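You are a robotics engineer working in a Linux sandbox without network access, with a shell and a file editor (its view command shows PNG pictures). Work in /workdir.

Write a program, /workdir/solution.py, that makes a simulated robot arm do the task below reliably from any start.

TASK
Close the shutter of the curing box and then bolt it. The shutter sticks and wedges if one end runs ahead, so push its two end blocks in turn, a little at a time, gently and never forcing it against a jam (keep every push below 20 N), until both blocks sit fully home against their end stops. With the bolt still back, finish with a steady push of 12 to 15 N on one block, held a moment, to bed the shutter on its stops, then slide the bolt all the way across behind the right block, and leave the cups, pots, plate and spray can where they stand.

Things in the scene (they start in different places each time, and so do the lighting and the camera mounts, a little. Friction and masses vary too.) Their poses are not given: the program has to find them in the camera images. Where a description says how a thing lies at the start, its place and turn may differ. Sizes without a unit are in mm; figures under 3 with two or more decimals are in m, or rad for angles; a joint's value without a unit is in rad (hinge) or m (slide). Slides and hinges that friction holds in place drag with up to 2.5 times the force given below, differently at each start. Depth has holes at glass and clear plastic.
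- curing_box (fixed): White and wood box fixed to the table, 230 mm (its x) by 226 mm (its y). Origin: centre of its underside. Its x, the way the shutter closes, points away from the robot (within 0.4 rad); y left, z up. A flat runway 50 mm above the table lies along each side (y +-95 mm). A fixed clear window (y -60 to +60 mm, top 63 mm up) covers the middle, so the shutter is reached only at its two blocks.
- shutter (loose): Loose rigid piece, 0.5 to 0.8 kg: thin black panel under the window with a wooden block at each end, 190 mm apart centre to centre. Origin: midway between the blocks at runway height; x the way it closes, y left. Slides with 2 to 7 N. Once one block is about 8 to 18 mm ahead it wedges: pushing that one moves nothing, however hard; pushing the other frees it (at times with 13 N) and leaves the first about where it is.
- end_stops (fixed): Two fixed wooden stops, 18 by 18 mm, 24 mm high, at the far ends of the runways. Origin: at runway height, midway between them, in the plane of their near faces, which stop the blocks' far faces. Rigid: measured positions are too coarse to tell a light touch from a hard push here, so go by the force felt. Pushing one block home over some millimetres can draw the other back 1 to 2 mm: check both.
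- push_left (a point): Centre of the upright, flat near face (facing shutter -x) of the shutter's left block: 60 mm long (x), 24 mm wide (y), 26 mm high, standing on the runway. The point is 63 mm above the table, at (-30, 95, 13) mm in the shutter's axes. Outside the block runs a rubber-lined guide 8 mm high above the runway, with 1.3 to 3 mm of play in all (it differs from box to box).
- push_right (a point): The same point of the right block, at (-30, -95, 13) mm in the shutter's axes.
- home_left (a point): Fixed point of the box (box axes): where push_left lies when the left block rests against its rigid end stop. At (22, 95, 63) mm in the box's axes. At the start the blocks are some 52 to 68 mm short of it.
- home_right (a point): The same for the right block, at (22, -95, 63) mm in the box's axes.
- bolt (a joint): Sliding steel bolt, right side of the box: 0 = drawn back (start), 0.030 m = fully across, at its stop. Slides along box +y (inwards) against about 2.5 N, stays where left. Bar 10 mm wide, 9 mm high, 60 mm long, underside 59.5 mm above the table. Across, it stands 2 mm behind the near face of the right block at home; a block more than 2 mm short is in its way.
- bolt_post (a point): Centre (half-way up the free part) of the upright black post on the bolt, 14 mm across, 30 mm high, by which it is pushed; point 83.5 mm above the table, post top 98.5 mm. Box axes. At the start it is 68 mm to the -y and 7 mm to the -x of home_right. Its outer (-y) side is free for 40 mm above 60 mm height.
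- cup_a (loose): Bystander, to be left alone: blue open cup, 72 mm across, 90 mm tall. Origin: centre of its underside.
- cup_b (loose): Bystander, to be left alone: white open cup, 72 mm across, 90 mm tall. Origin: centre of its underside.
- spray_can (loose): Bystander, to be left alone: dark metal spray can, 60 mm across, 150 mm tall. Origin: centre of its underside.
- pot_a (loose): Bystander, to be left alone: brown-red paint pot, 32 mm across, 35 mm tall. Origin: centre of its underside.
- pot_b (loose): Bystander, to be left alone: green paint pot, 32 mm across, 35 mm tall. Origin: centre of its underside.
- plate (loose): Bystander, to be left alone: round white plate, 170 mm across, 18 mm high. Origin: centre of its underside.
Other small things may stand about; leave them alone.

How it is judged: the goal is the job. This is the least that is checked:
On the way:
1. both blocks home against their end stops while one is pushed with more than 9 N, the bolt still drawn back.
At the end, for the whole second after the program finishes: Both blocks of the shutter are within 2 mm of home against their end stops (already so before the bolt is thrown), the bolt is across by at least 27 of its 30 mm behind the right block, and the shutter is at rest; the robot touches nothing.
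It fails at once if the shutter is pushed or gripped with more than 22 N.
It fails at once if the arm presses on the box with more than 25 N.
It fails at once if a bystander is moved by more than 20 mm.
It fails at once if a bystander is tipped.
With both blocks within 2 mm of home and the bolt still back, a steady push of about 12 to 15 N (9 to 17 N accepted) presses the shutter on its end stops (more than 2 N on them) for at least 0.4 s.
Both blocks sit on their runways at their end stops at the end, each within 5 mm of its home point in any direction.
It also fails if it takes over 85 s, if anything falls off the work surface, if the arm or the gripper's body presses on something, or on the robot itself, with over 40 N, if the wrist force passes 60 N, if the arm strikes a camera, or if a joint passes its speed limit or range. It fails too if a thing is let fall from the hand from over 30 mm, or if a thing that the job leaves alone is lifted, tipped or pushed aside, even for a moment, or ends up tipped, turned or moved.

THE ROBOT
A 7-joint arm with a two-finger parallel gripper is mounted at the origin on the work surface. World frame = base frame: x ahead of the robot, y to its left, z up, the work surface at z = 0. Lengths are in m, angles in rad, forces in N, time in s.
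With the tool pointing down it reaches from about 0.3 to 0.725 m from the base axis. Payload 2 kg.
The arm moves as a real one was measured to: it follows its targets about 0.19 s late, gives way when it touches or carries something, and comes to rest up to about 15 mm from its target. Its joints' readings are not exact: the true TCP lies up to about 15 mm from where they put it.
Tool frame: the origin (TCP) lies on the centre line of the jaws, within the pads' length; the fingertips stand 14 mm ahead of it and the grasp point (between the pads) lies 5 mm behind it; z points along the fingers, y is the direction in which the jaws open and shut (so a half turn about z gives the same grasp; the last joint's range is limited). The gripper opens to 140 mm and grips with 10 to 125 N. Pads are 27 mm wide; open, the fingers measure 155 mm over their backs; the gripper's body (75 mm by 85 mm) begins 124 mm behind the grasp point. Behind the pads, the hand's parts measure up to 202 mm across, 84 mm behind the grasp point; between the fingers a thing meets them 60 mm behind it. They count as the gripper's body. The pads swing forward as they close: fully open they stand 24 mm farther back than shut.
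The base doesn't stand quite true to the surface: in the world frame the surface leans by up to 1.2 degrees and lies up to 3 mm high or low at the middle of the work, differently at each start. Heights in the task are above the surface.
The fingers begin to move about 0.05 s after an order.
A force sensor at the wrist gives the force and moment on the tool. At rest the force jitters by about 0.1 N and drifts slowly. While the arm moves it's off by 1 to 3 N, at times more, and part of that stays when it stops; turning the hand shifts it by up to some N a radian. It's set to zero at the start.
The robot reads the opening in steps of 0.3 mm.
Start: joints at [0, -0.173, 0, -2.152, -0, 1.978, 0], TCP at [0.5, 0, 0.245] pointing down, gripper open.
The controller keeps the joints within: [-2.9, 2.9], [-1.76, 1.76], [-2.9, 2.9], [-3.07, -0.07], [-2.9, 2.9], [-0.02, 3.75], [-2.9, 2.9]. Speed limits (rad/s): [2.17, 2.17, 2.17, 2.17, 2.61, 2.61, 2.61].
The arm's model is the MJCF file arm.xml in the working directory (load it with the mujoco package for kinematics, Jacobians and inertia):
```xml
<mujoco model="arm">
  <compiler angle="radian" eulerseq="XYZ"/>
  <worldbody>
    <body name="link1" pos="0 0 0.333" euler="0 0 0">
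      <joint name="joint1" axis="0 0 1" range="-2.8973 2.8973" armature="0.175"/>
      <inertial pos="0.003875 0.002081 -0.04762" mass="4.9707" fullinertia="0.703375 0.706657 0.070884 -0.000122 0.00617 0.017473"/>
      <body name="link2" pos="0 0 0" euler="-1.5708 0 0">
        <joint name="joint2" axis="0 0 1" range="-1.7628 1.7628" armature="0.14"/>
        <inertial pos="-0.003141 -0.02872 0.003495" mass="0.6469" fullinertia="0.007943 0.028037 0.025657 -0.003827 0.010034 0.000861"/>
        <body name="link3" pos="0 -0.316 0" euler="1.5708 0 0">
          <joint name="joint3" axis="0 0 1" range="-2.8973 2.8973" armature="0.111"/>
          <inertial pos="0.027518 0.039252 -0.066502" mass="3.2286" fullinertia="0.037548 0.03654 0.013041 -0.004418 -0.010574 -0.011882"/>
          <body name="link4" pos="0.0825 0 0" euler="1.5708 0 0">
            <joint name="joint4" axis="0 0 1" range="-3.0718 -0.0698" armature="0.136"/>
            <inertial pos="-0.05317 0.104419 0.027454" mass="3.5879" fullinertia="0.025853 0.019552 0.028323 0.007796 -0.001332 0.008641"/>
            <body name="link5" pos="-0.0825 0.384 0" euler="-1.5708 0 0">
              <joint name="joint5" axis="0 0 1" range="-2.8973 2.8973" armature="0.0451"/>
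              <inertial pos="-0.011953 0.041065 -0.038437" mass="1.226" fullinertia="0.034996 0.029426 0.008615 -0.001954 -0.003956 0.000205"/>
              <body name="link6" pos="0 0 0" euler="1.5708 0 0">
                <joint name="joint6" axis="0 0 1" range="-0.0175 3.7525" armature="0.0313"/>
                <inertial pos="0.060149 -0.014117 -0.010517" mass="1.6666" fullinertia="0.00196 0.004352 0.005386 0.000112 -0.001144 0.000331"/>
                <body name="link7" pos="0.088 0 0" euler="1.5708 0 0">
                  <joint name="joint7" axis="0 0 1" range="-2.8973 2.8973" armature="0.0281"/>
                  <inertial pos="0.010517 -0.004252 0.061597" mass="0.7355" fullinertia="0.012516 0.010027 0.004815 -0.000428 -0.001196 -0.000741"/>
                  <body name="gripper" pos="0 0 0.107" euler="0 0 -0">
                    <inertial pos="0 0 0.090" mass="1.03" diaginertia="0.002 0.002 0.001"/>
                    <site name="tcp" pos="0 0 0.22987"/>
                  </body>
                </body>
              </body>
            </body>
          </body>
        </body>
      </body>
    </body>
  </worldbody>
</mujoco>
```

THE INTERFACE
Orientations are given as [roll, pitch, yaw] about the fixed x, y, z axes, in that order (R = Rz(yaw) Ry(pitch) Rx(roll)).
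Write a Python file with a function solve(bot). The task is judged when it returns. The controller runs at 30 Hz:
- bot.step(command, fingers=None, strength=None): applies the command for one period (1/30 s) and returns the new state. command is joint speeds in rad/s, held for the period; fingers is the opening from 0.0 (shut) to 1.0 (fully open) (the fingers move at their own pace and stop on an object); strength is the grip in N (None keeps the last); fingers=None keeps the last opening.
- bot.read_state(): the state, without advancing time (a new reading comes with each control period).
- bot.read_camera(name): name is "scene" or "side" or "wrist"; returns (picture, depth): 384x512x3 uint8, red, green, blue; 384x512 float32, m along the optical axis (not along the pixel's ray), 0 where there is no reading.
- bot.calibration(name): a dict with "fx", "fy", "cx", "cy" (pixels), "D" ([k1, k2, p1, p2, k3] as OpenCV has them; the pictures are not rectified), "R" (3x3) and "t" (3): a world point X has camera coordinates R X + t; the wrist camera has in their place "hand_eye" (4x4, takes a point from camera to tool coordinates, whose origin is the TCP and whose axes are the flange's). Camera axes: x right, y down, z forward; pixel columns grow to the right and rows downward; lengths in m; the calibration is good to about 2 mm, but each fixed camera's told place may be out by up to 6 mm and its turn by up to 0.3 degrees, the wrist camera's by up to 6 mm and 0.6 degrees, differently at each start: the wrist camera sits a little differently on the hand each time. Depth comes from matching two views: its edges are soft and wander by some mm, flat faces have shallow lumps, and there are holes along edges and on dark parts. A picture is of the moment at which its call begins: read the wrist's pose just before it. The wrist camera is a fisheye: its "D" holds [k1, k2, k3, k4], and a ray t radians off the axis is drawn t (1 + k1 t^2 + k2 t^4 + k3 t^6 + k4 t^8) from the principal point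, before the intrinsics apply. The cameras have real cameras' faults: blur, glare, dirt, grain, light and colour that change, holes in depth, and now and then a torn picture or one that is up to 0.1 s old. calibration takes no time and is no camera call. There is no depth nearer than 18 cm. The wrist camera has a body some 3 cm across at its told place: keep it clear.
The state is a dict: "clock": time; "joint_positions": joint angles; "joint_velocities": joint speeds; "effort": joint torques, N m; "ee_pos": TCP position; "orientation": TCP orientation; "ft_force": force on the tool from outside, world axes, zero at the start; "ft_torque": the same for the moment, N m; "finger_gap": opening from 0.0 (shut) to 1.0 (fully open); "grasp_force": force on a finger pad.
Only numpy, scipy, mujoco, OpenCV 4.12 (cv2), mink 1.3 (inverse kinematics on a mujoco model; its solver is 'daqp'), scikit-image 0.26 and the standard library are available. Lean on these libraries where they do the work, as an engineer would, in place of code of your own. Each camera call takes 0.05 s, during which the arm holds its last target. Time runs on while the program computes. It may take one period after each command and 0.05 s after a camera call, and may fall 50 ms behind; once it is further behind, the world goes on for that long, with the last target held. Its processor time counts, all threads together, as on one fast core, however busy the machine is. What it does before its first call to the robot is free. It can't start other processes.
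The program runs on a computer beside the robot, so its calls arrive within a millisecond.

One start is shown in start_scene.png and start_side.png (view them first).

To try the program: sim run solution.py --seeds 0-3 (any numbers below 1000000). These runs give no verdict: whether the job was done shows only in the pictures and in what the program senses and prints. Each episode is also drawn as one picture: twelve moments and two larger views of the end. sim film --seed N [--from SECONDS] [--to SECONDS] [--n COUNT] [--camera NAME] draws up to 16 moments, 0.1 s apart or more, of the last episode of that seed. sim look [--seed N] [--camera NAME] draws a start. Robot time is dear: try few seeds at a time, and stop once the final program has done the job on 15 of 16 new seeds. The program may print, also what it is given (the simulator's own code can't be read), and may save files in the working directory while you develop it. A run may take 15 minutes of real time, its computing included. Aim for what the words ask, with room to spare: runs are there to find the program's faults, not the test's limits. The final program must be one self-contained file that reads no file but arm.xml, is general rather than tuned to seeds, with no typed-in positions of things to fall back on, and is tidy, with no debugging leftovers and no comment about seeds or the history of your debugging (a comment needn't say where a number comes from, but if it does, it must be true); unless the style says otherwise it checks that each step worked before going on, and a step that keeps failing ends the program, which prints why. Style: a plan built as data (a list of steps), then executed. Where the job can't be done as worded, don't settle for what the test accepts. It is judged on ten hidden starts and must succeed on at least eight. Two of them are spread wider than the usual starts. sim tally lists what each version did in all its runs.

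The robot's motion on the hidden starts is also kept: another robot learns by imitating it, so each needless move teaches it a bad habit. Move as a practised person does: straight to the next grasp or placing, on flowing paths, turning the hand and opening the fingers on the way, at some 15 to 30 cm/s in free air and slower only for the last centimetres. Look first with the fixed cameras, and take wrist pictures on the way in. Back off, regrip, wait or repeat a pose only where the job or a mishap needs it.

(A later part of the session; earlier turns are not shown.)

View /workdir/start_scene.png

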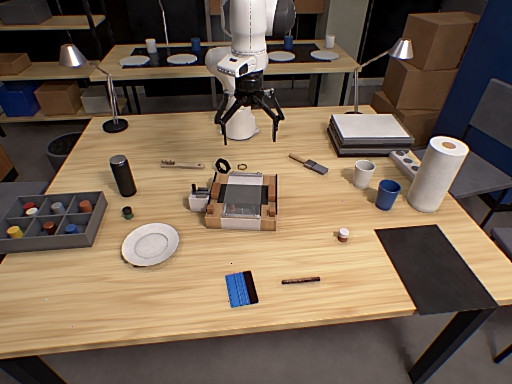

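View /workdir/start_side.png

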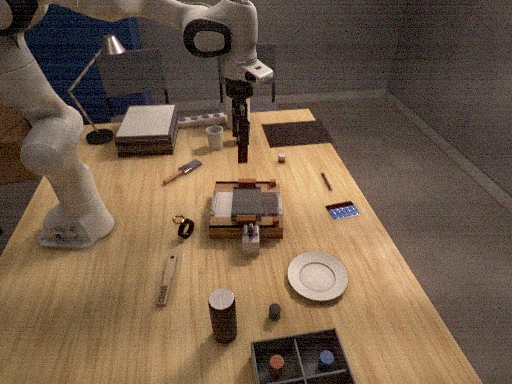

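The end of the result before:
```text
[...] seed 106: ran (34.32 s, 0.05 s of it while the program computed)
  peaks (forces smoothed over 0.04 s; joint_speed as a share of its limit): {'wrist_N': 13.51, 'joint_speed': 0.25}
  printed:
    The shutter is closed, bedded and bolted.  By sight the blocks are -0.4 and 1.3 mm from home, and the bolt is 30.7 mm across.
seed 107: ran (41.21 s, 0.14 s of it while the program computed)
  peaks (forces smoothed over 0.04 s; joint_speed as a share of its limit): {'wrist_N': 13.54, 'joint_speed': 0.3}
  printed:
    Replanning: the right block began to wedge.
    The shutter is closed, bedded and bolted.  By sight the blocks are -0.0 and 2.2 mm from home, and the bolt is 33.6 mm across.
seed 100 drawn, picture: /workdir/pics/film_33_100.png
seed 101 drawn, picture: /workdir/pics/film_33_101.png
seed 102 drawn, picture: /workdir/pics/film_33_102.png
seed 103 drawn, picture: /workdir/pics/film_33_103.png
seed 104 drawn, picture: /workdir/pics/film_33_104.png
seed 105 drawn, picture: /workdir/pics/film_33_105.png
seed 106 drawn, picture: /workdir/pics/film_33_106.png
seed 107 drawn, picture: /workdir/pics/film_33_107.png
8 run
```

```bash
cd /workdir; sim run solution.py --seeds 108-115 | grep -v drawn; cat > dev/ends.py <<'E'
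import cv2,glob,numpy as np
for k,rng in enumerate((range(100,108),range(108,116))):
    T=[]
    for s in rng:
        I=cv2.imread(sorted(glob.glob('pics/film_*_%d.png'%s))[-1])[675:,:600][175:305,270:550]
        I=cv2.resize(I,None,fx=3,fy=3,interpolation=cv2.INTER_CUBIC);cv2.putText(I,str(s),(5,25),0,.8,(0,0,255),2);T.append(I)
    cv2.imwrite('dev/end%d.png'%k,np.vstack([np.hstack(T[i:i+2]) for i in range(0,8,2)]))
E
python dev/ends.py
```

View /workdir/dev/end0.png

View /workdir/dev/end1.png

```text
seed 108: ran (39.78 s, 0.05 s of it while the program computed)
  peaks (forces smoothed over 0.04 s; joint_speed as a share of its limit): {'wrist_N': 13.83, 'joint_speed': 0.25}
  printed:
    Replanning: the left block began to wedge.
    The shutter is closed, bedded and bolted.  By sight the blocks are 0.5 and 0.5 mm from home, and the bolt is 31.5 mm across.
seed 109: ran (36.33 s, 0.12 s of it while the program computed)
  peaks (forces smoothed over 0.04 s; joint_speed as a share of its limit): {'wrist_N': 13.41, 'joint_speed': 0.43}
  printed:
    Replanning: the right block began to wedge.
    The shutter is closed, bedded and bolted.  By sight the blocks are 1.2 and 1.1 mm from home, and the bolt is 27.8 mm across.
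seed 110: ran (35.12 s, 0.12 s of it while the program computed)
  peaks (forces smoothed over 0.04 s; joint_speed as a share of its limit): {'wrist_N': 13.36, 'joint_speed': 0.42}
  printed:
    The shutter is closed, bedded and bolted.  By sight the blocks are 1.1 and 0.3 mm from home, and the bolt is 27.7 mm across.
seed 111: ran (40.8 s, 0.13 s of it while the program computed)
  peaks (forces smoothed over 0.04 s; joint_speed as a share of its limit): {'wrist_N': 13.3, 'joint_speed': 0.35}
  printed:
    Replanning: the right block began to wedge.
    The shutter is closed, bedded and bolted.  By sight the blocks are 0.8 and 1.4 mm from home, and the bolt is 28.5 mm across.
seed 112: ran (32.37 s, 0.11 s of it while the program computed)
  peaks (forces smoothed over 0.04 s; joint_speed as a share of its limit): {'wrist_N': 13.54, 'joint_speed': 0.37}
  printed:
    The shutter is closed, bedded and bolted.  By sight the blocks are 0.6 and 0.5 mm from home, and the bolt is 29.8 mm across.
seed 113: ran (34.28 s, 0.05 s of it while the program computed)
  peaks (forces smoothed over 0.04 s; joint_speed as a share of its limit): {'wrist_N': 13.42, 'joint_speed': 0.38}
  printed:
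    The shutter is closed, bedded and bolted.  By sight the blocks are 0.3 and 1.3 mm from home, and the bolt is 27.9 mm across.
seed 114: ran (32.58 s, 0.05 s of it while the program computed)
  peaks (forces smoothed over 0.04 s; joint_speed as a share of its limit): {'wrist_N': 13.49, 'joint_speed': 0.3}
  printed:
    The shutter is closed, bedded and bolted.  By sight the blocks are -1.5 and 1.9 mm from home, and the bolt is 29.6 mm across.
seed 115: ran (40.13 s, 0.06 s of it while the program computed)
  peaks (forces smoothed over 0.04 s; joint_speed as a share of its limit): {'wrist_N': 14.06, 'joint_speed': 0.23}
  printed:
    Replanning: the left block began to wedge.
    The shutter is closed, bedded and bolted.  By sight the blocks are 0.1 and 0.9 mm from home, and the bolt is 30.6 mm across.
8 run
```

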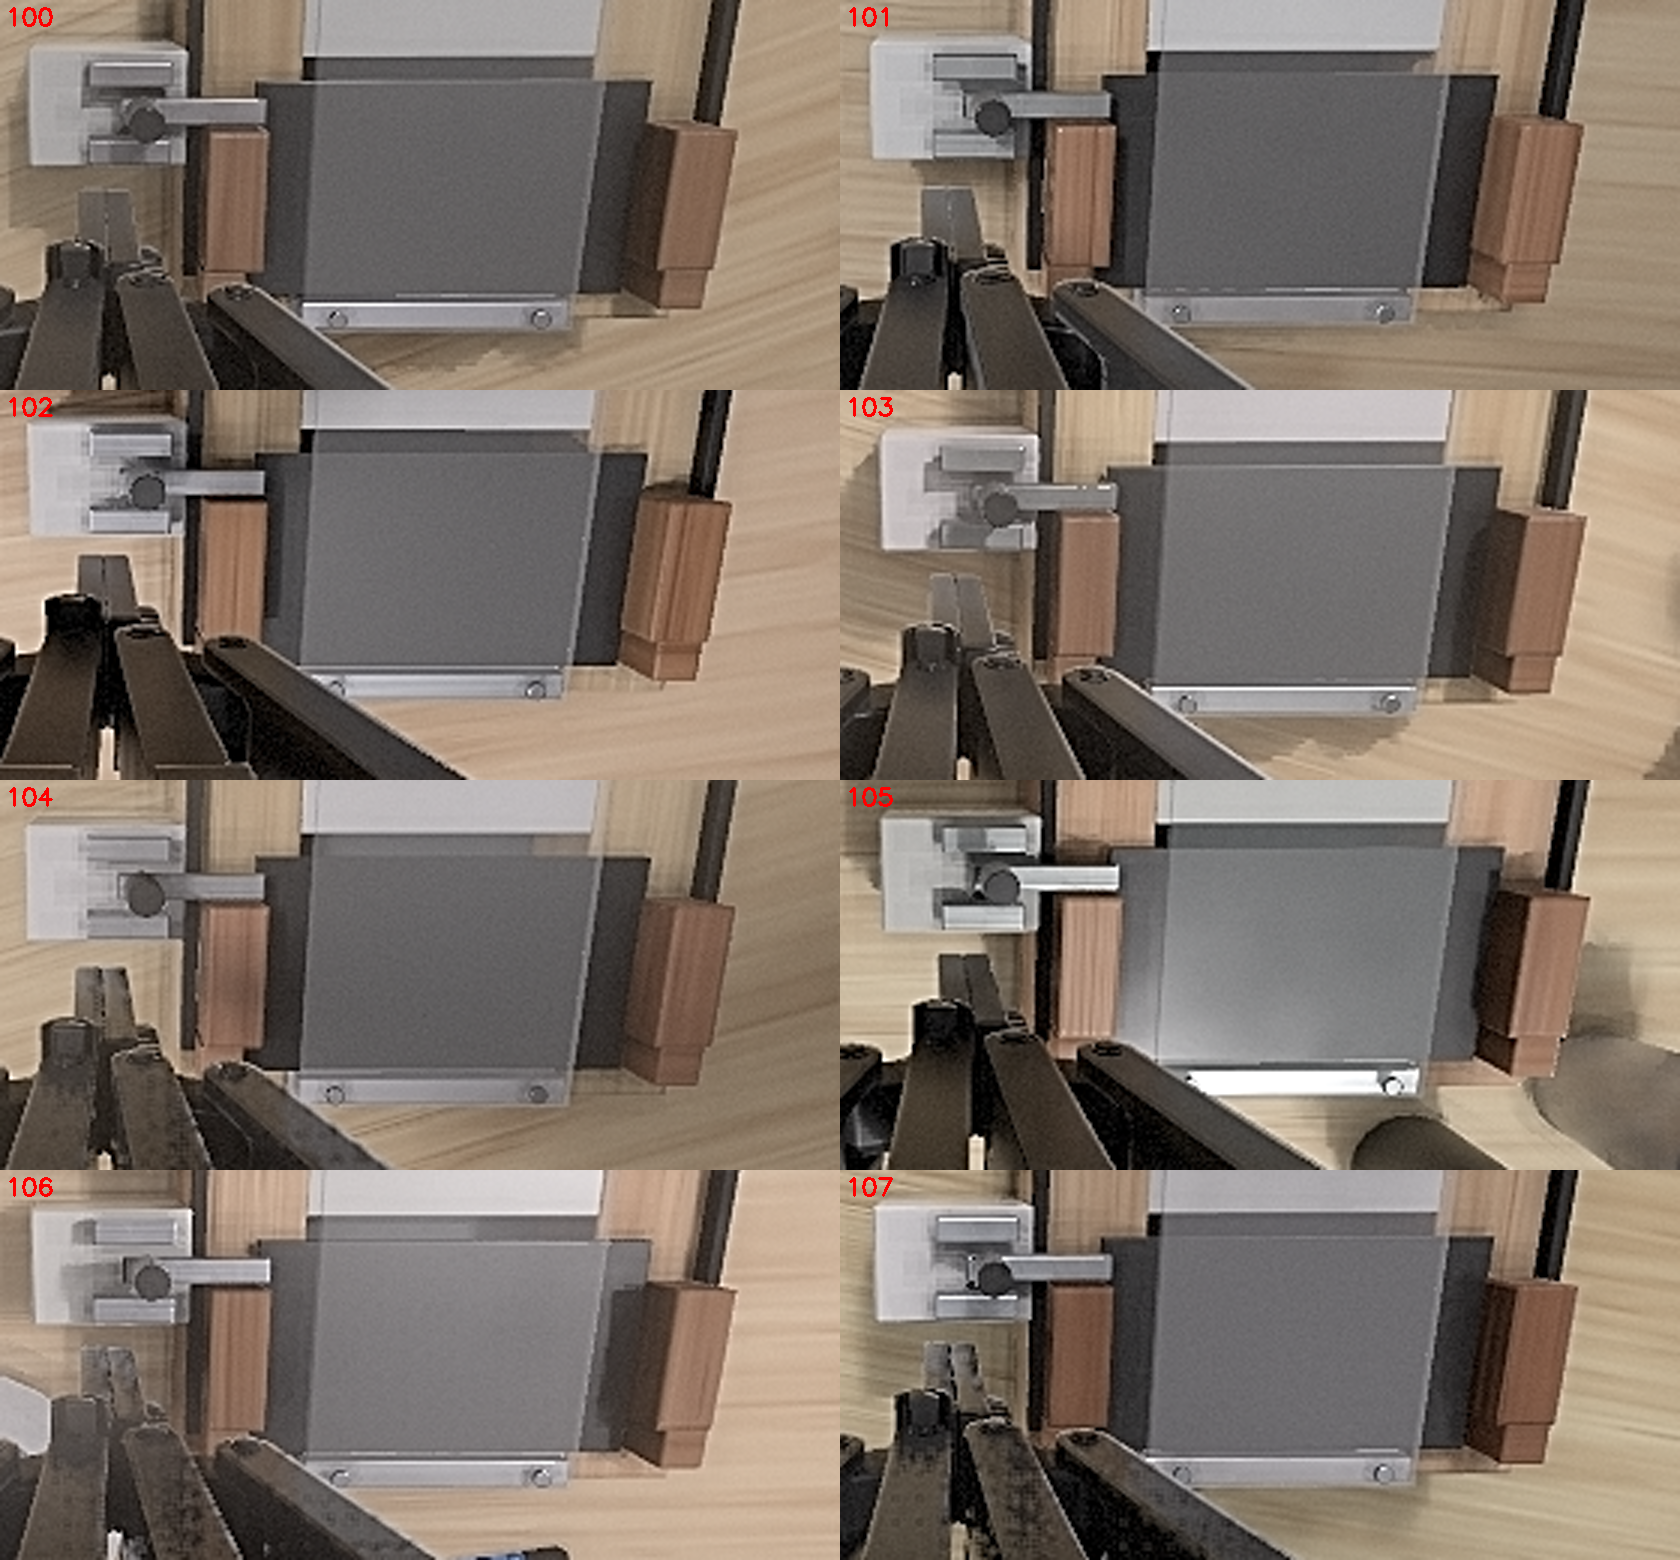

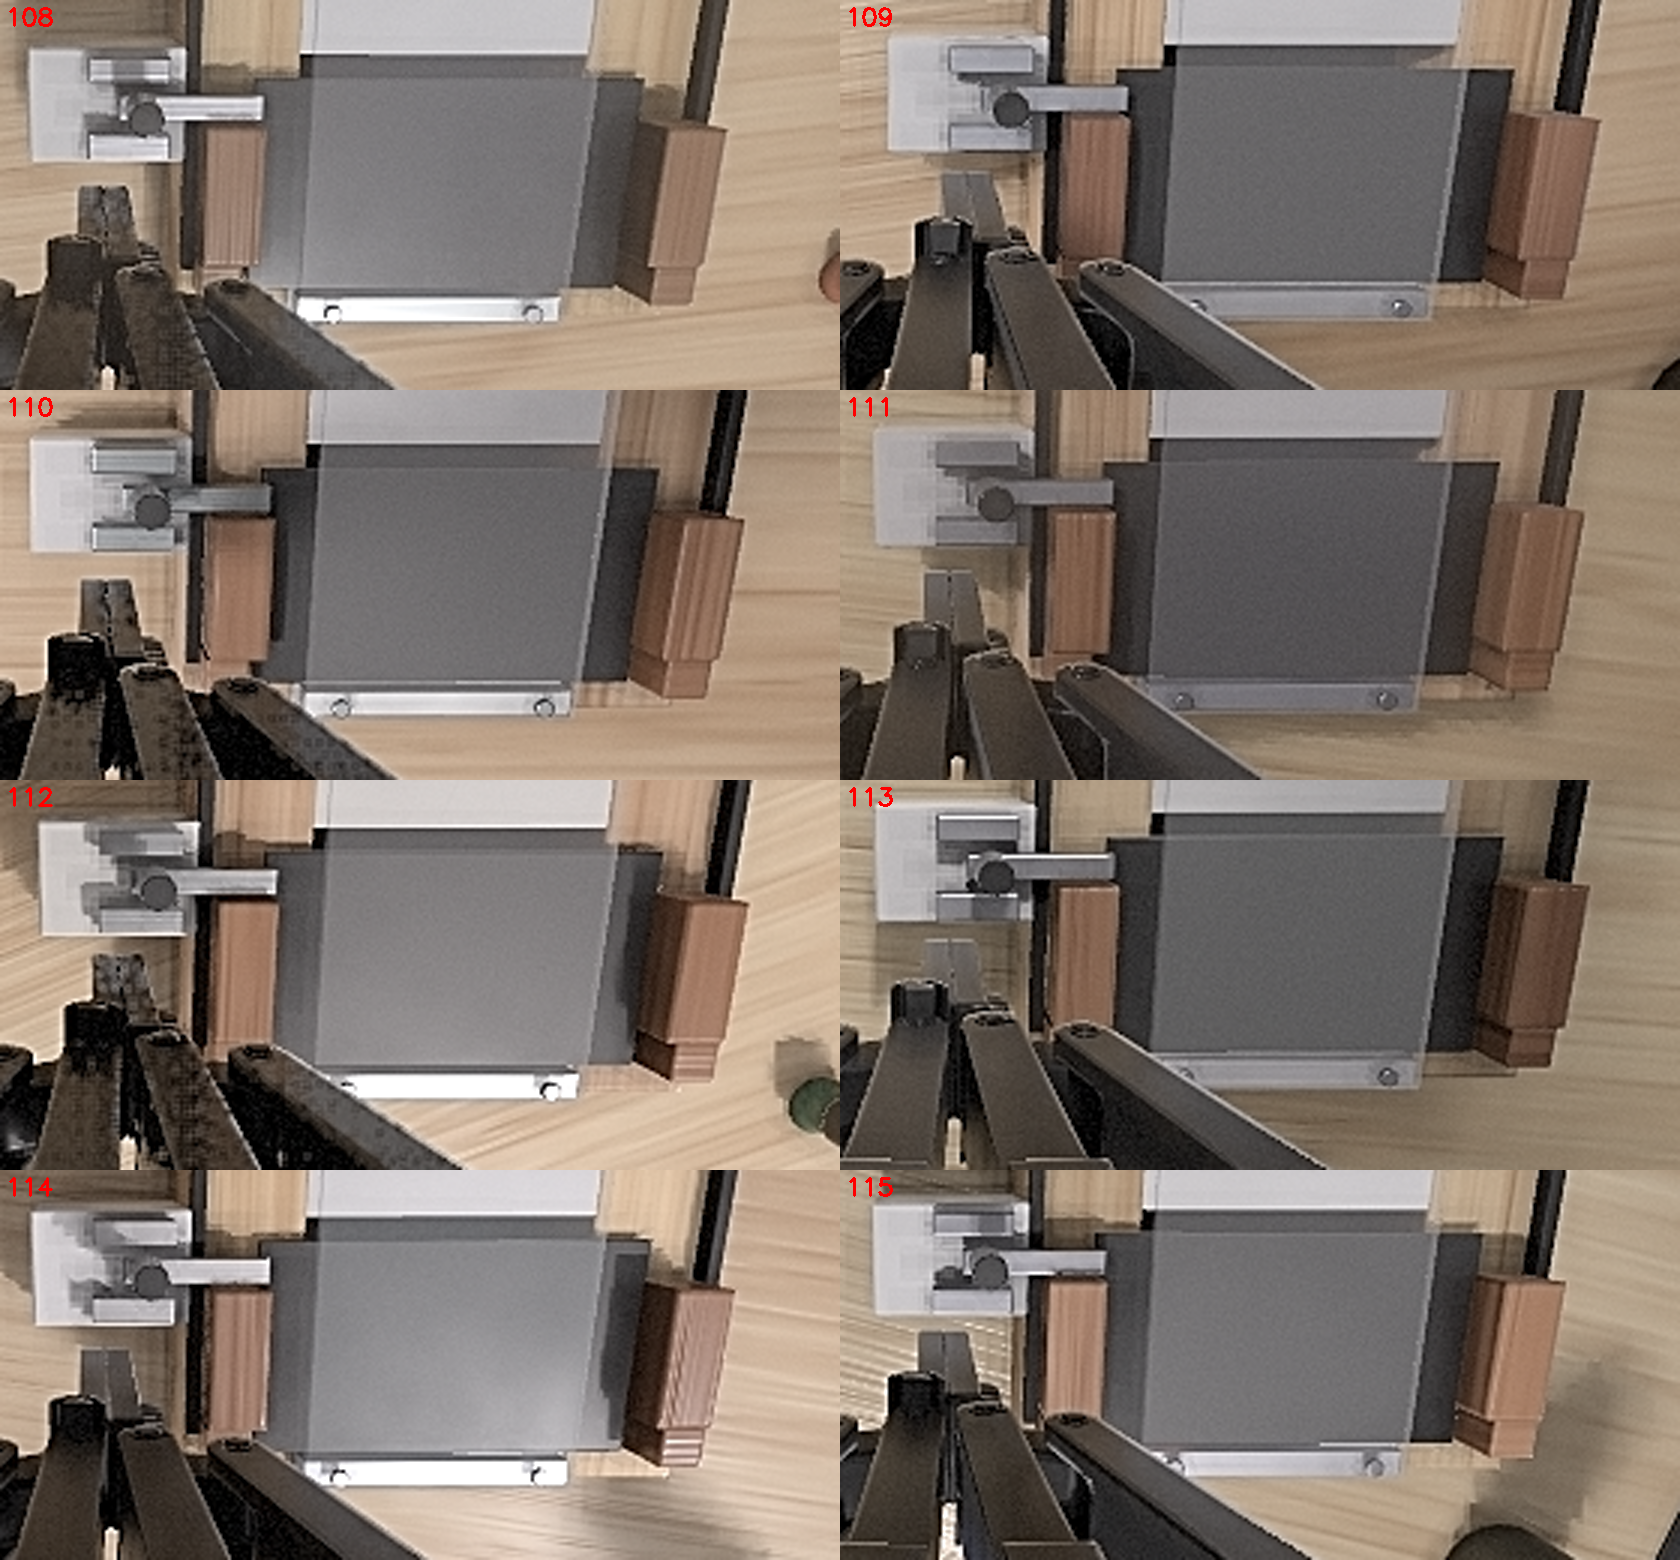

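```bash
cd /workdir; sim tally | tail -25; python - <<'E'
import cv2,glob,numpy as np
R=[]
for s in (105,115,112,108):
    I=cv2.imread(sorted(glob.glob('pics/film_*_%d.png'%s))[-1]);R.append(cv2.resize(np.hstack([I[20:190,:300],I[470:640,:300],I[470:640,900:]]),None,fx=2,fy=2,interpolation=2))
cv2.imwrite('dev/o.png',np.vstack(R))
E
rm -rf __pycache__
```

View /workdir/dev/o.png

```text
version 1, dev/grab.py: 8 runs, on seeds 0-7; peak wrist force 0 N, highest fall 0 mm, largest shift of a thing to be left alone 0 mm
version 2, dev/exp1.py: 2 runs, on seeds 1-2; peak wrist force 2 N, highest fall 0 mm, largest shift of a thing to be left alone 0 mm
version 3, dev/exp2.py: 2 runs, on seeds 3-4; peak wrist force 4 N, highest fall 0 mm, largest shift of a thing to be left alone 0 mm
version 4, dev/exp3.py: 2 runs, on seeds 1-2; peak wrist force 16 N, highest fall 0 mm, largest shift of a thing to be left alone 0 mm
version 5, dev/run.py: 10 runs, on seeds 0-2,10-15; peak wrist force 14 N, highest fall 0 mm, largest shift of a thing to be left alone 0 mm
version 6, dev/inject.py: 1 runs, on seeds 15; peak wrist force 14 N, highest fall 0 mm, largest shift of a thing to be left alone 0 mm
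version 7, solution.py as it stands: 16 runs, on seeds 100-115; peak wrist force 14 N, highest fall 0 mm, largest shift of a thing to be left alone 0 mm
```

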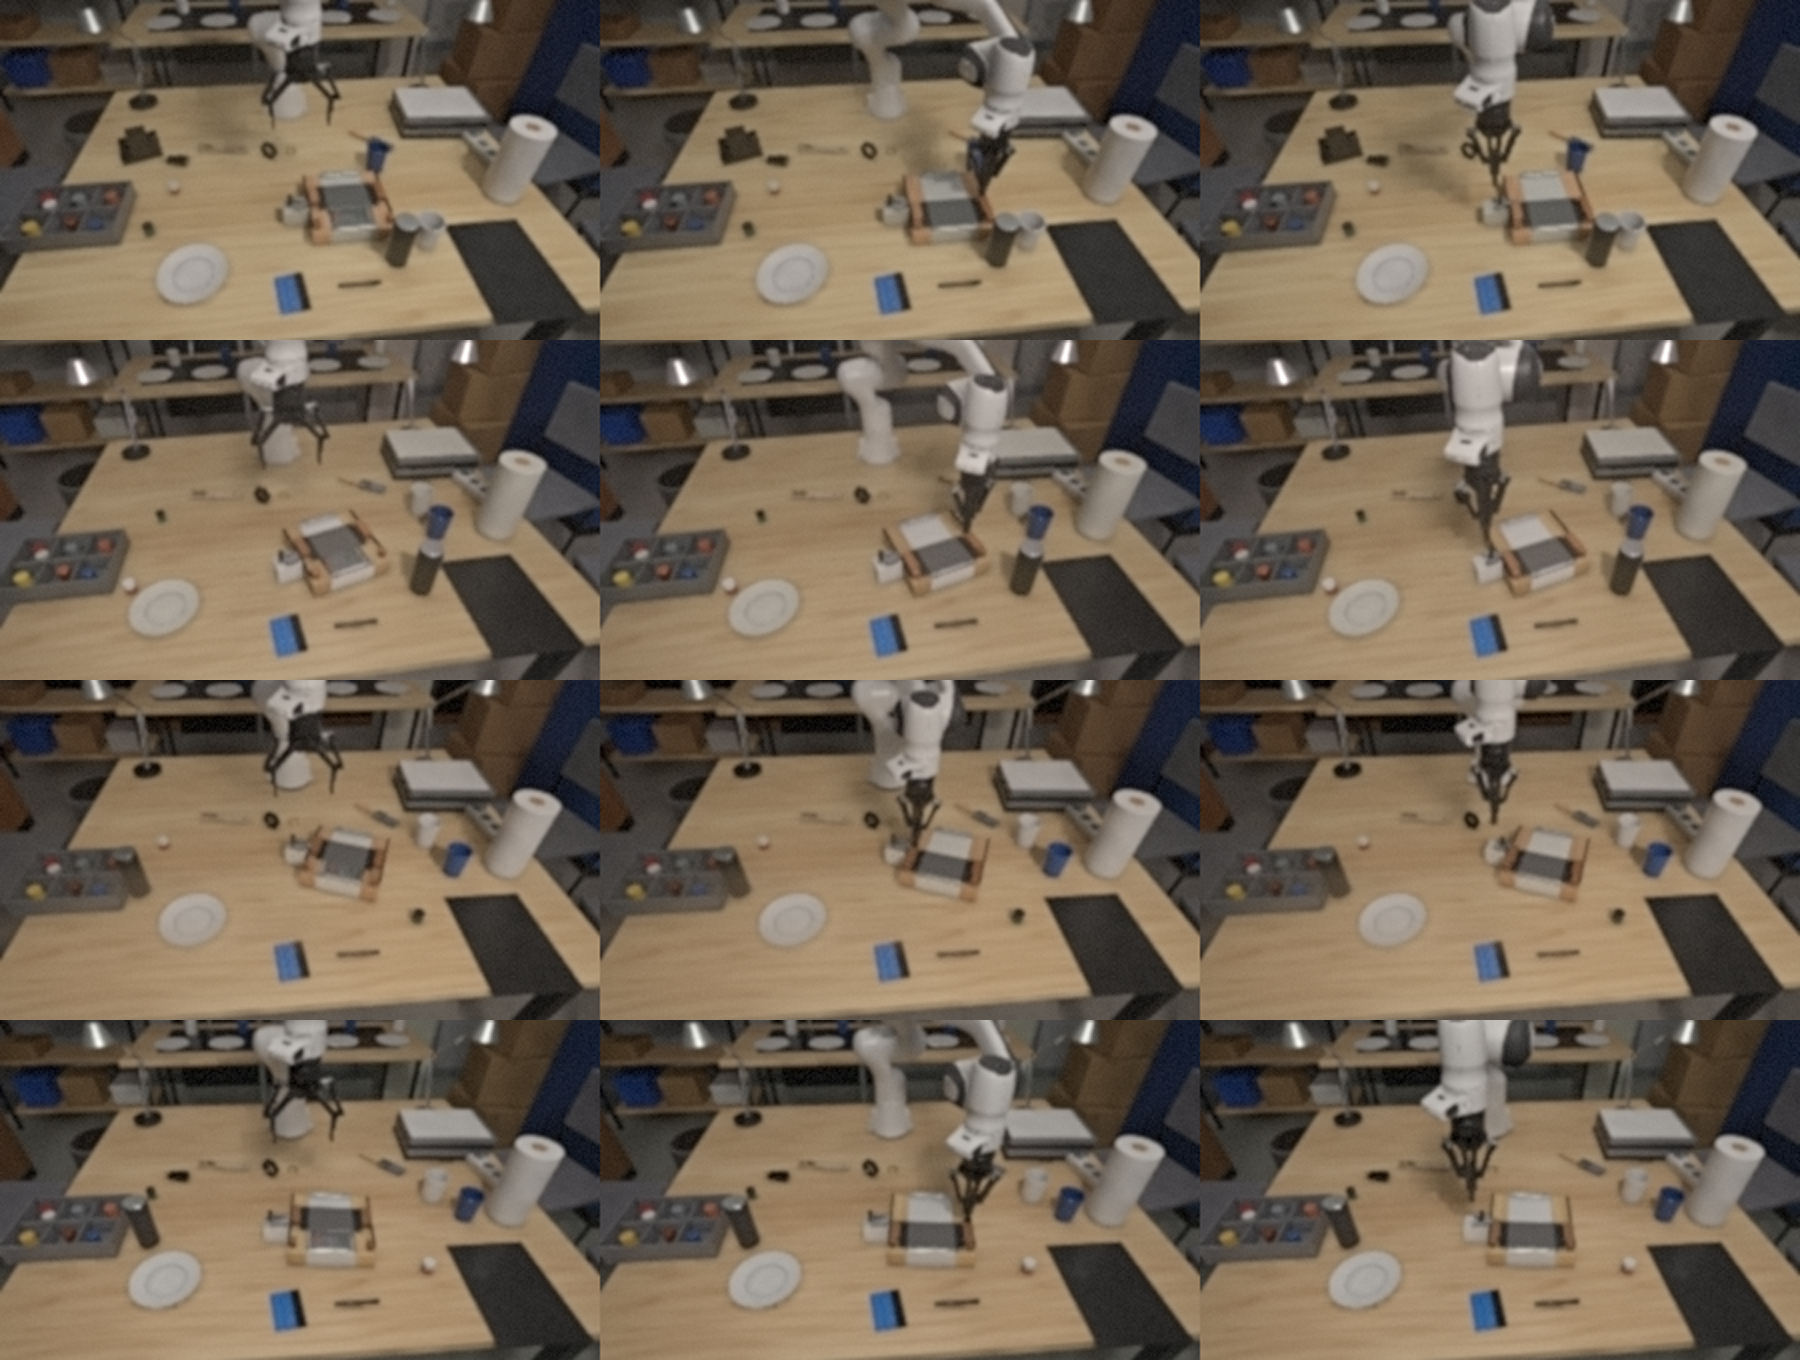

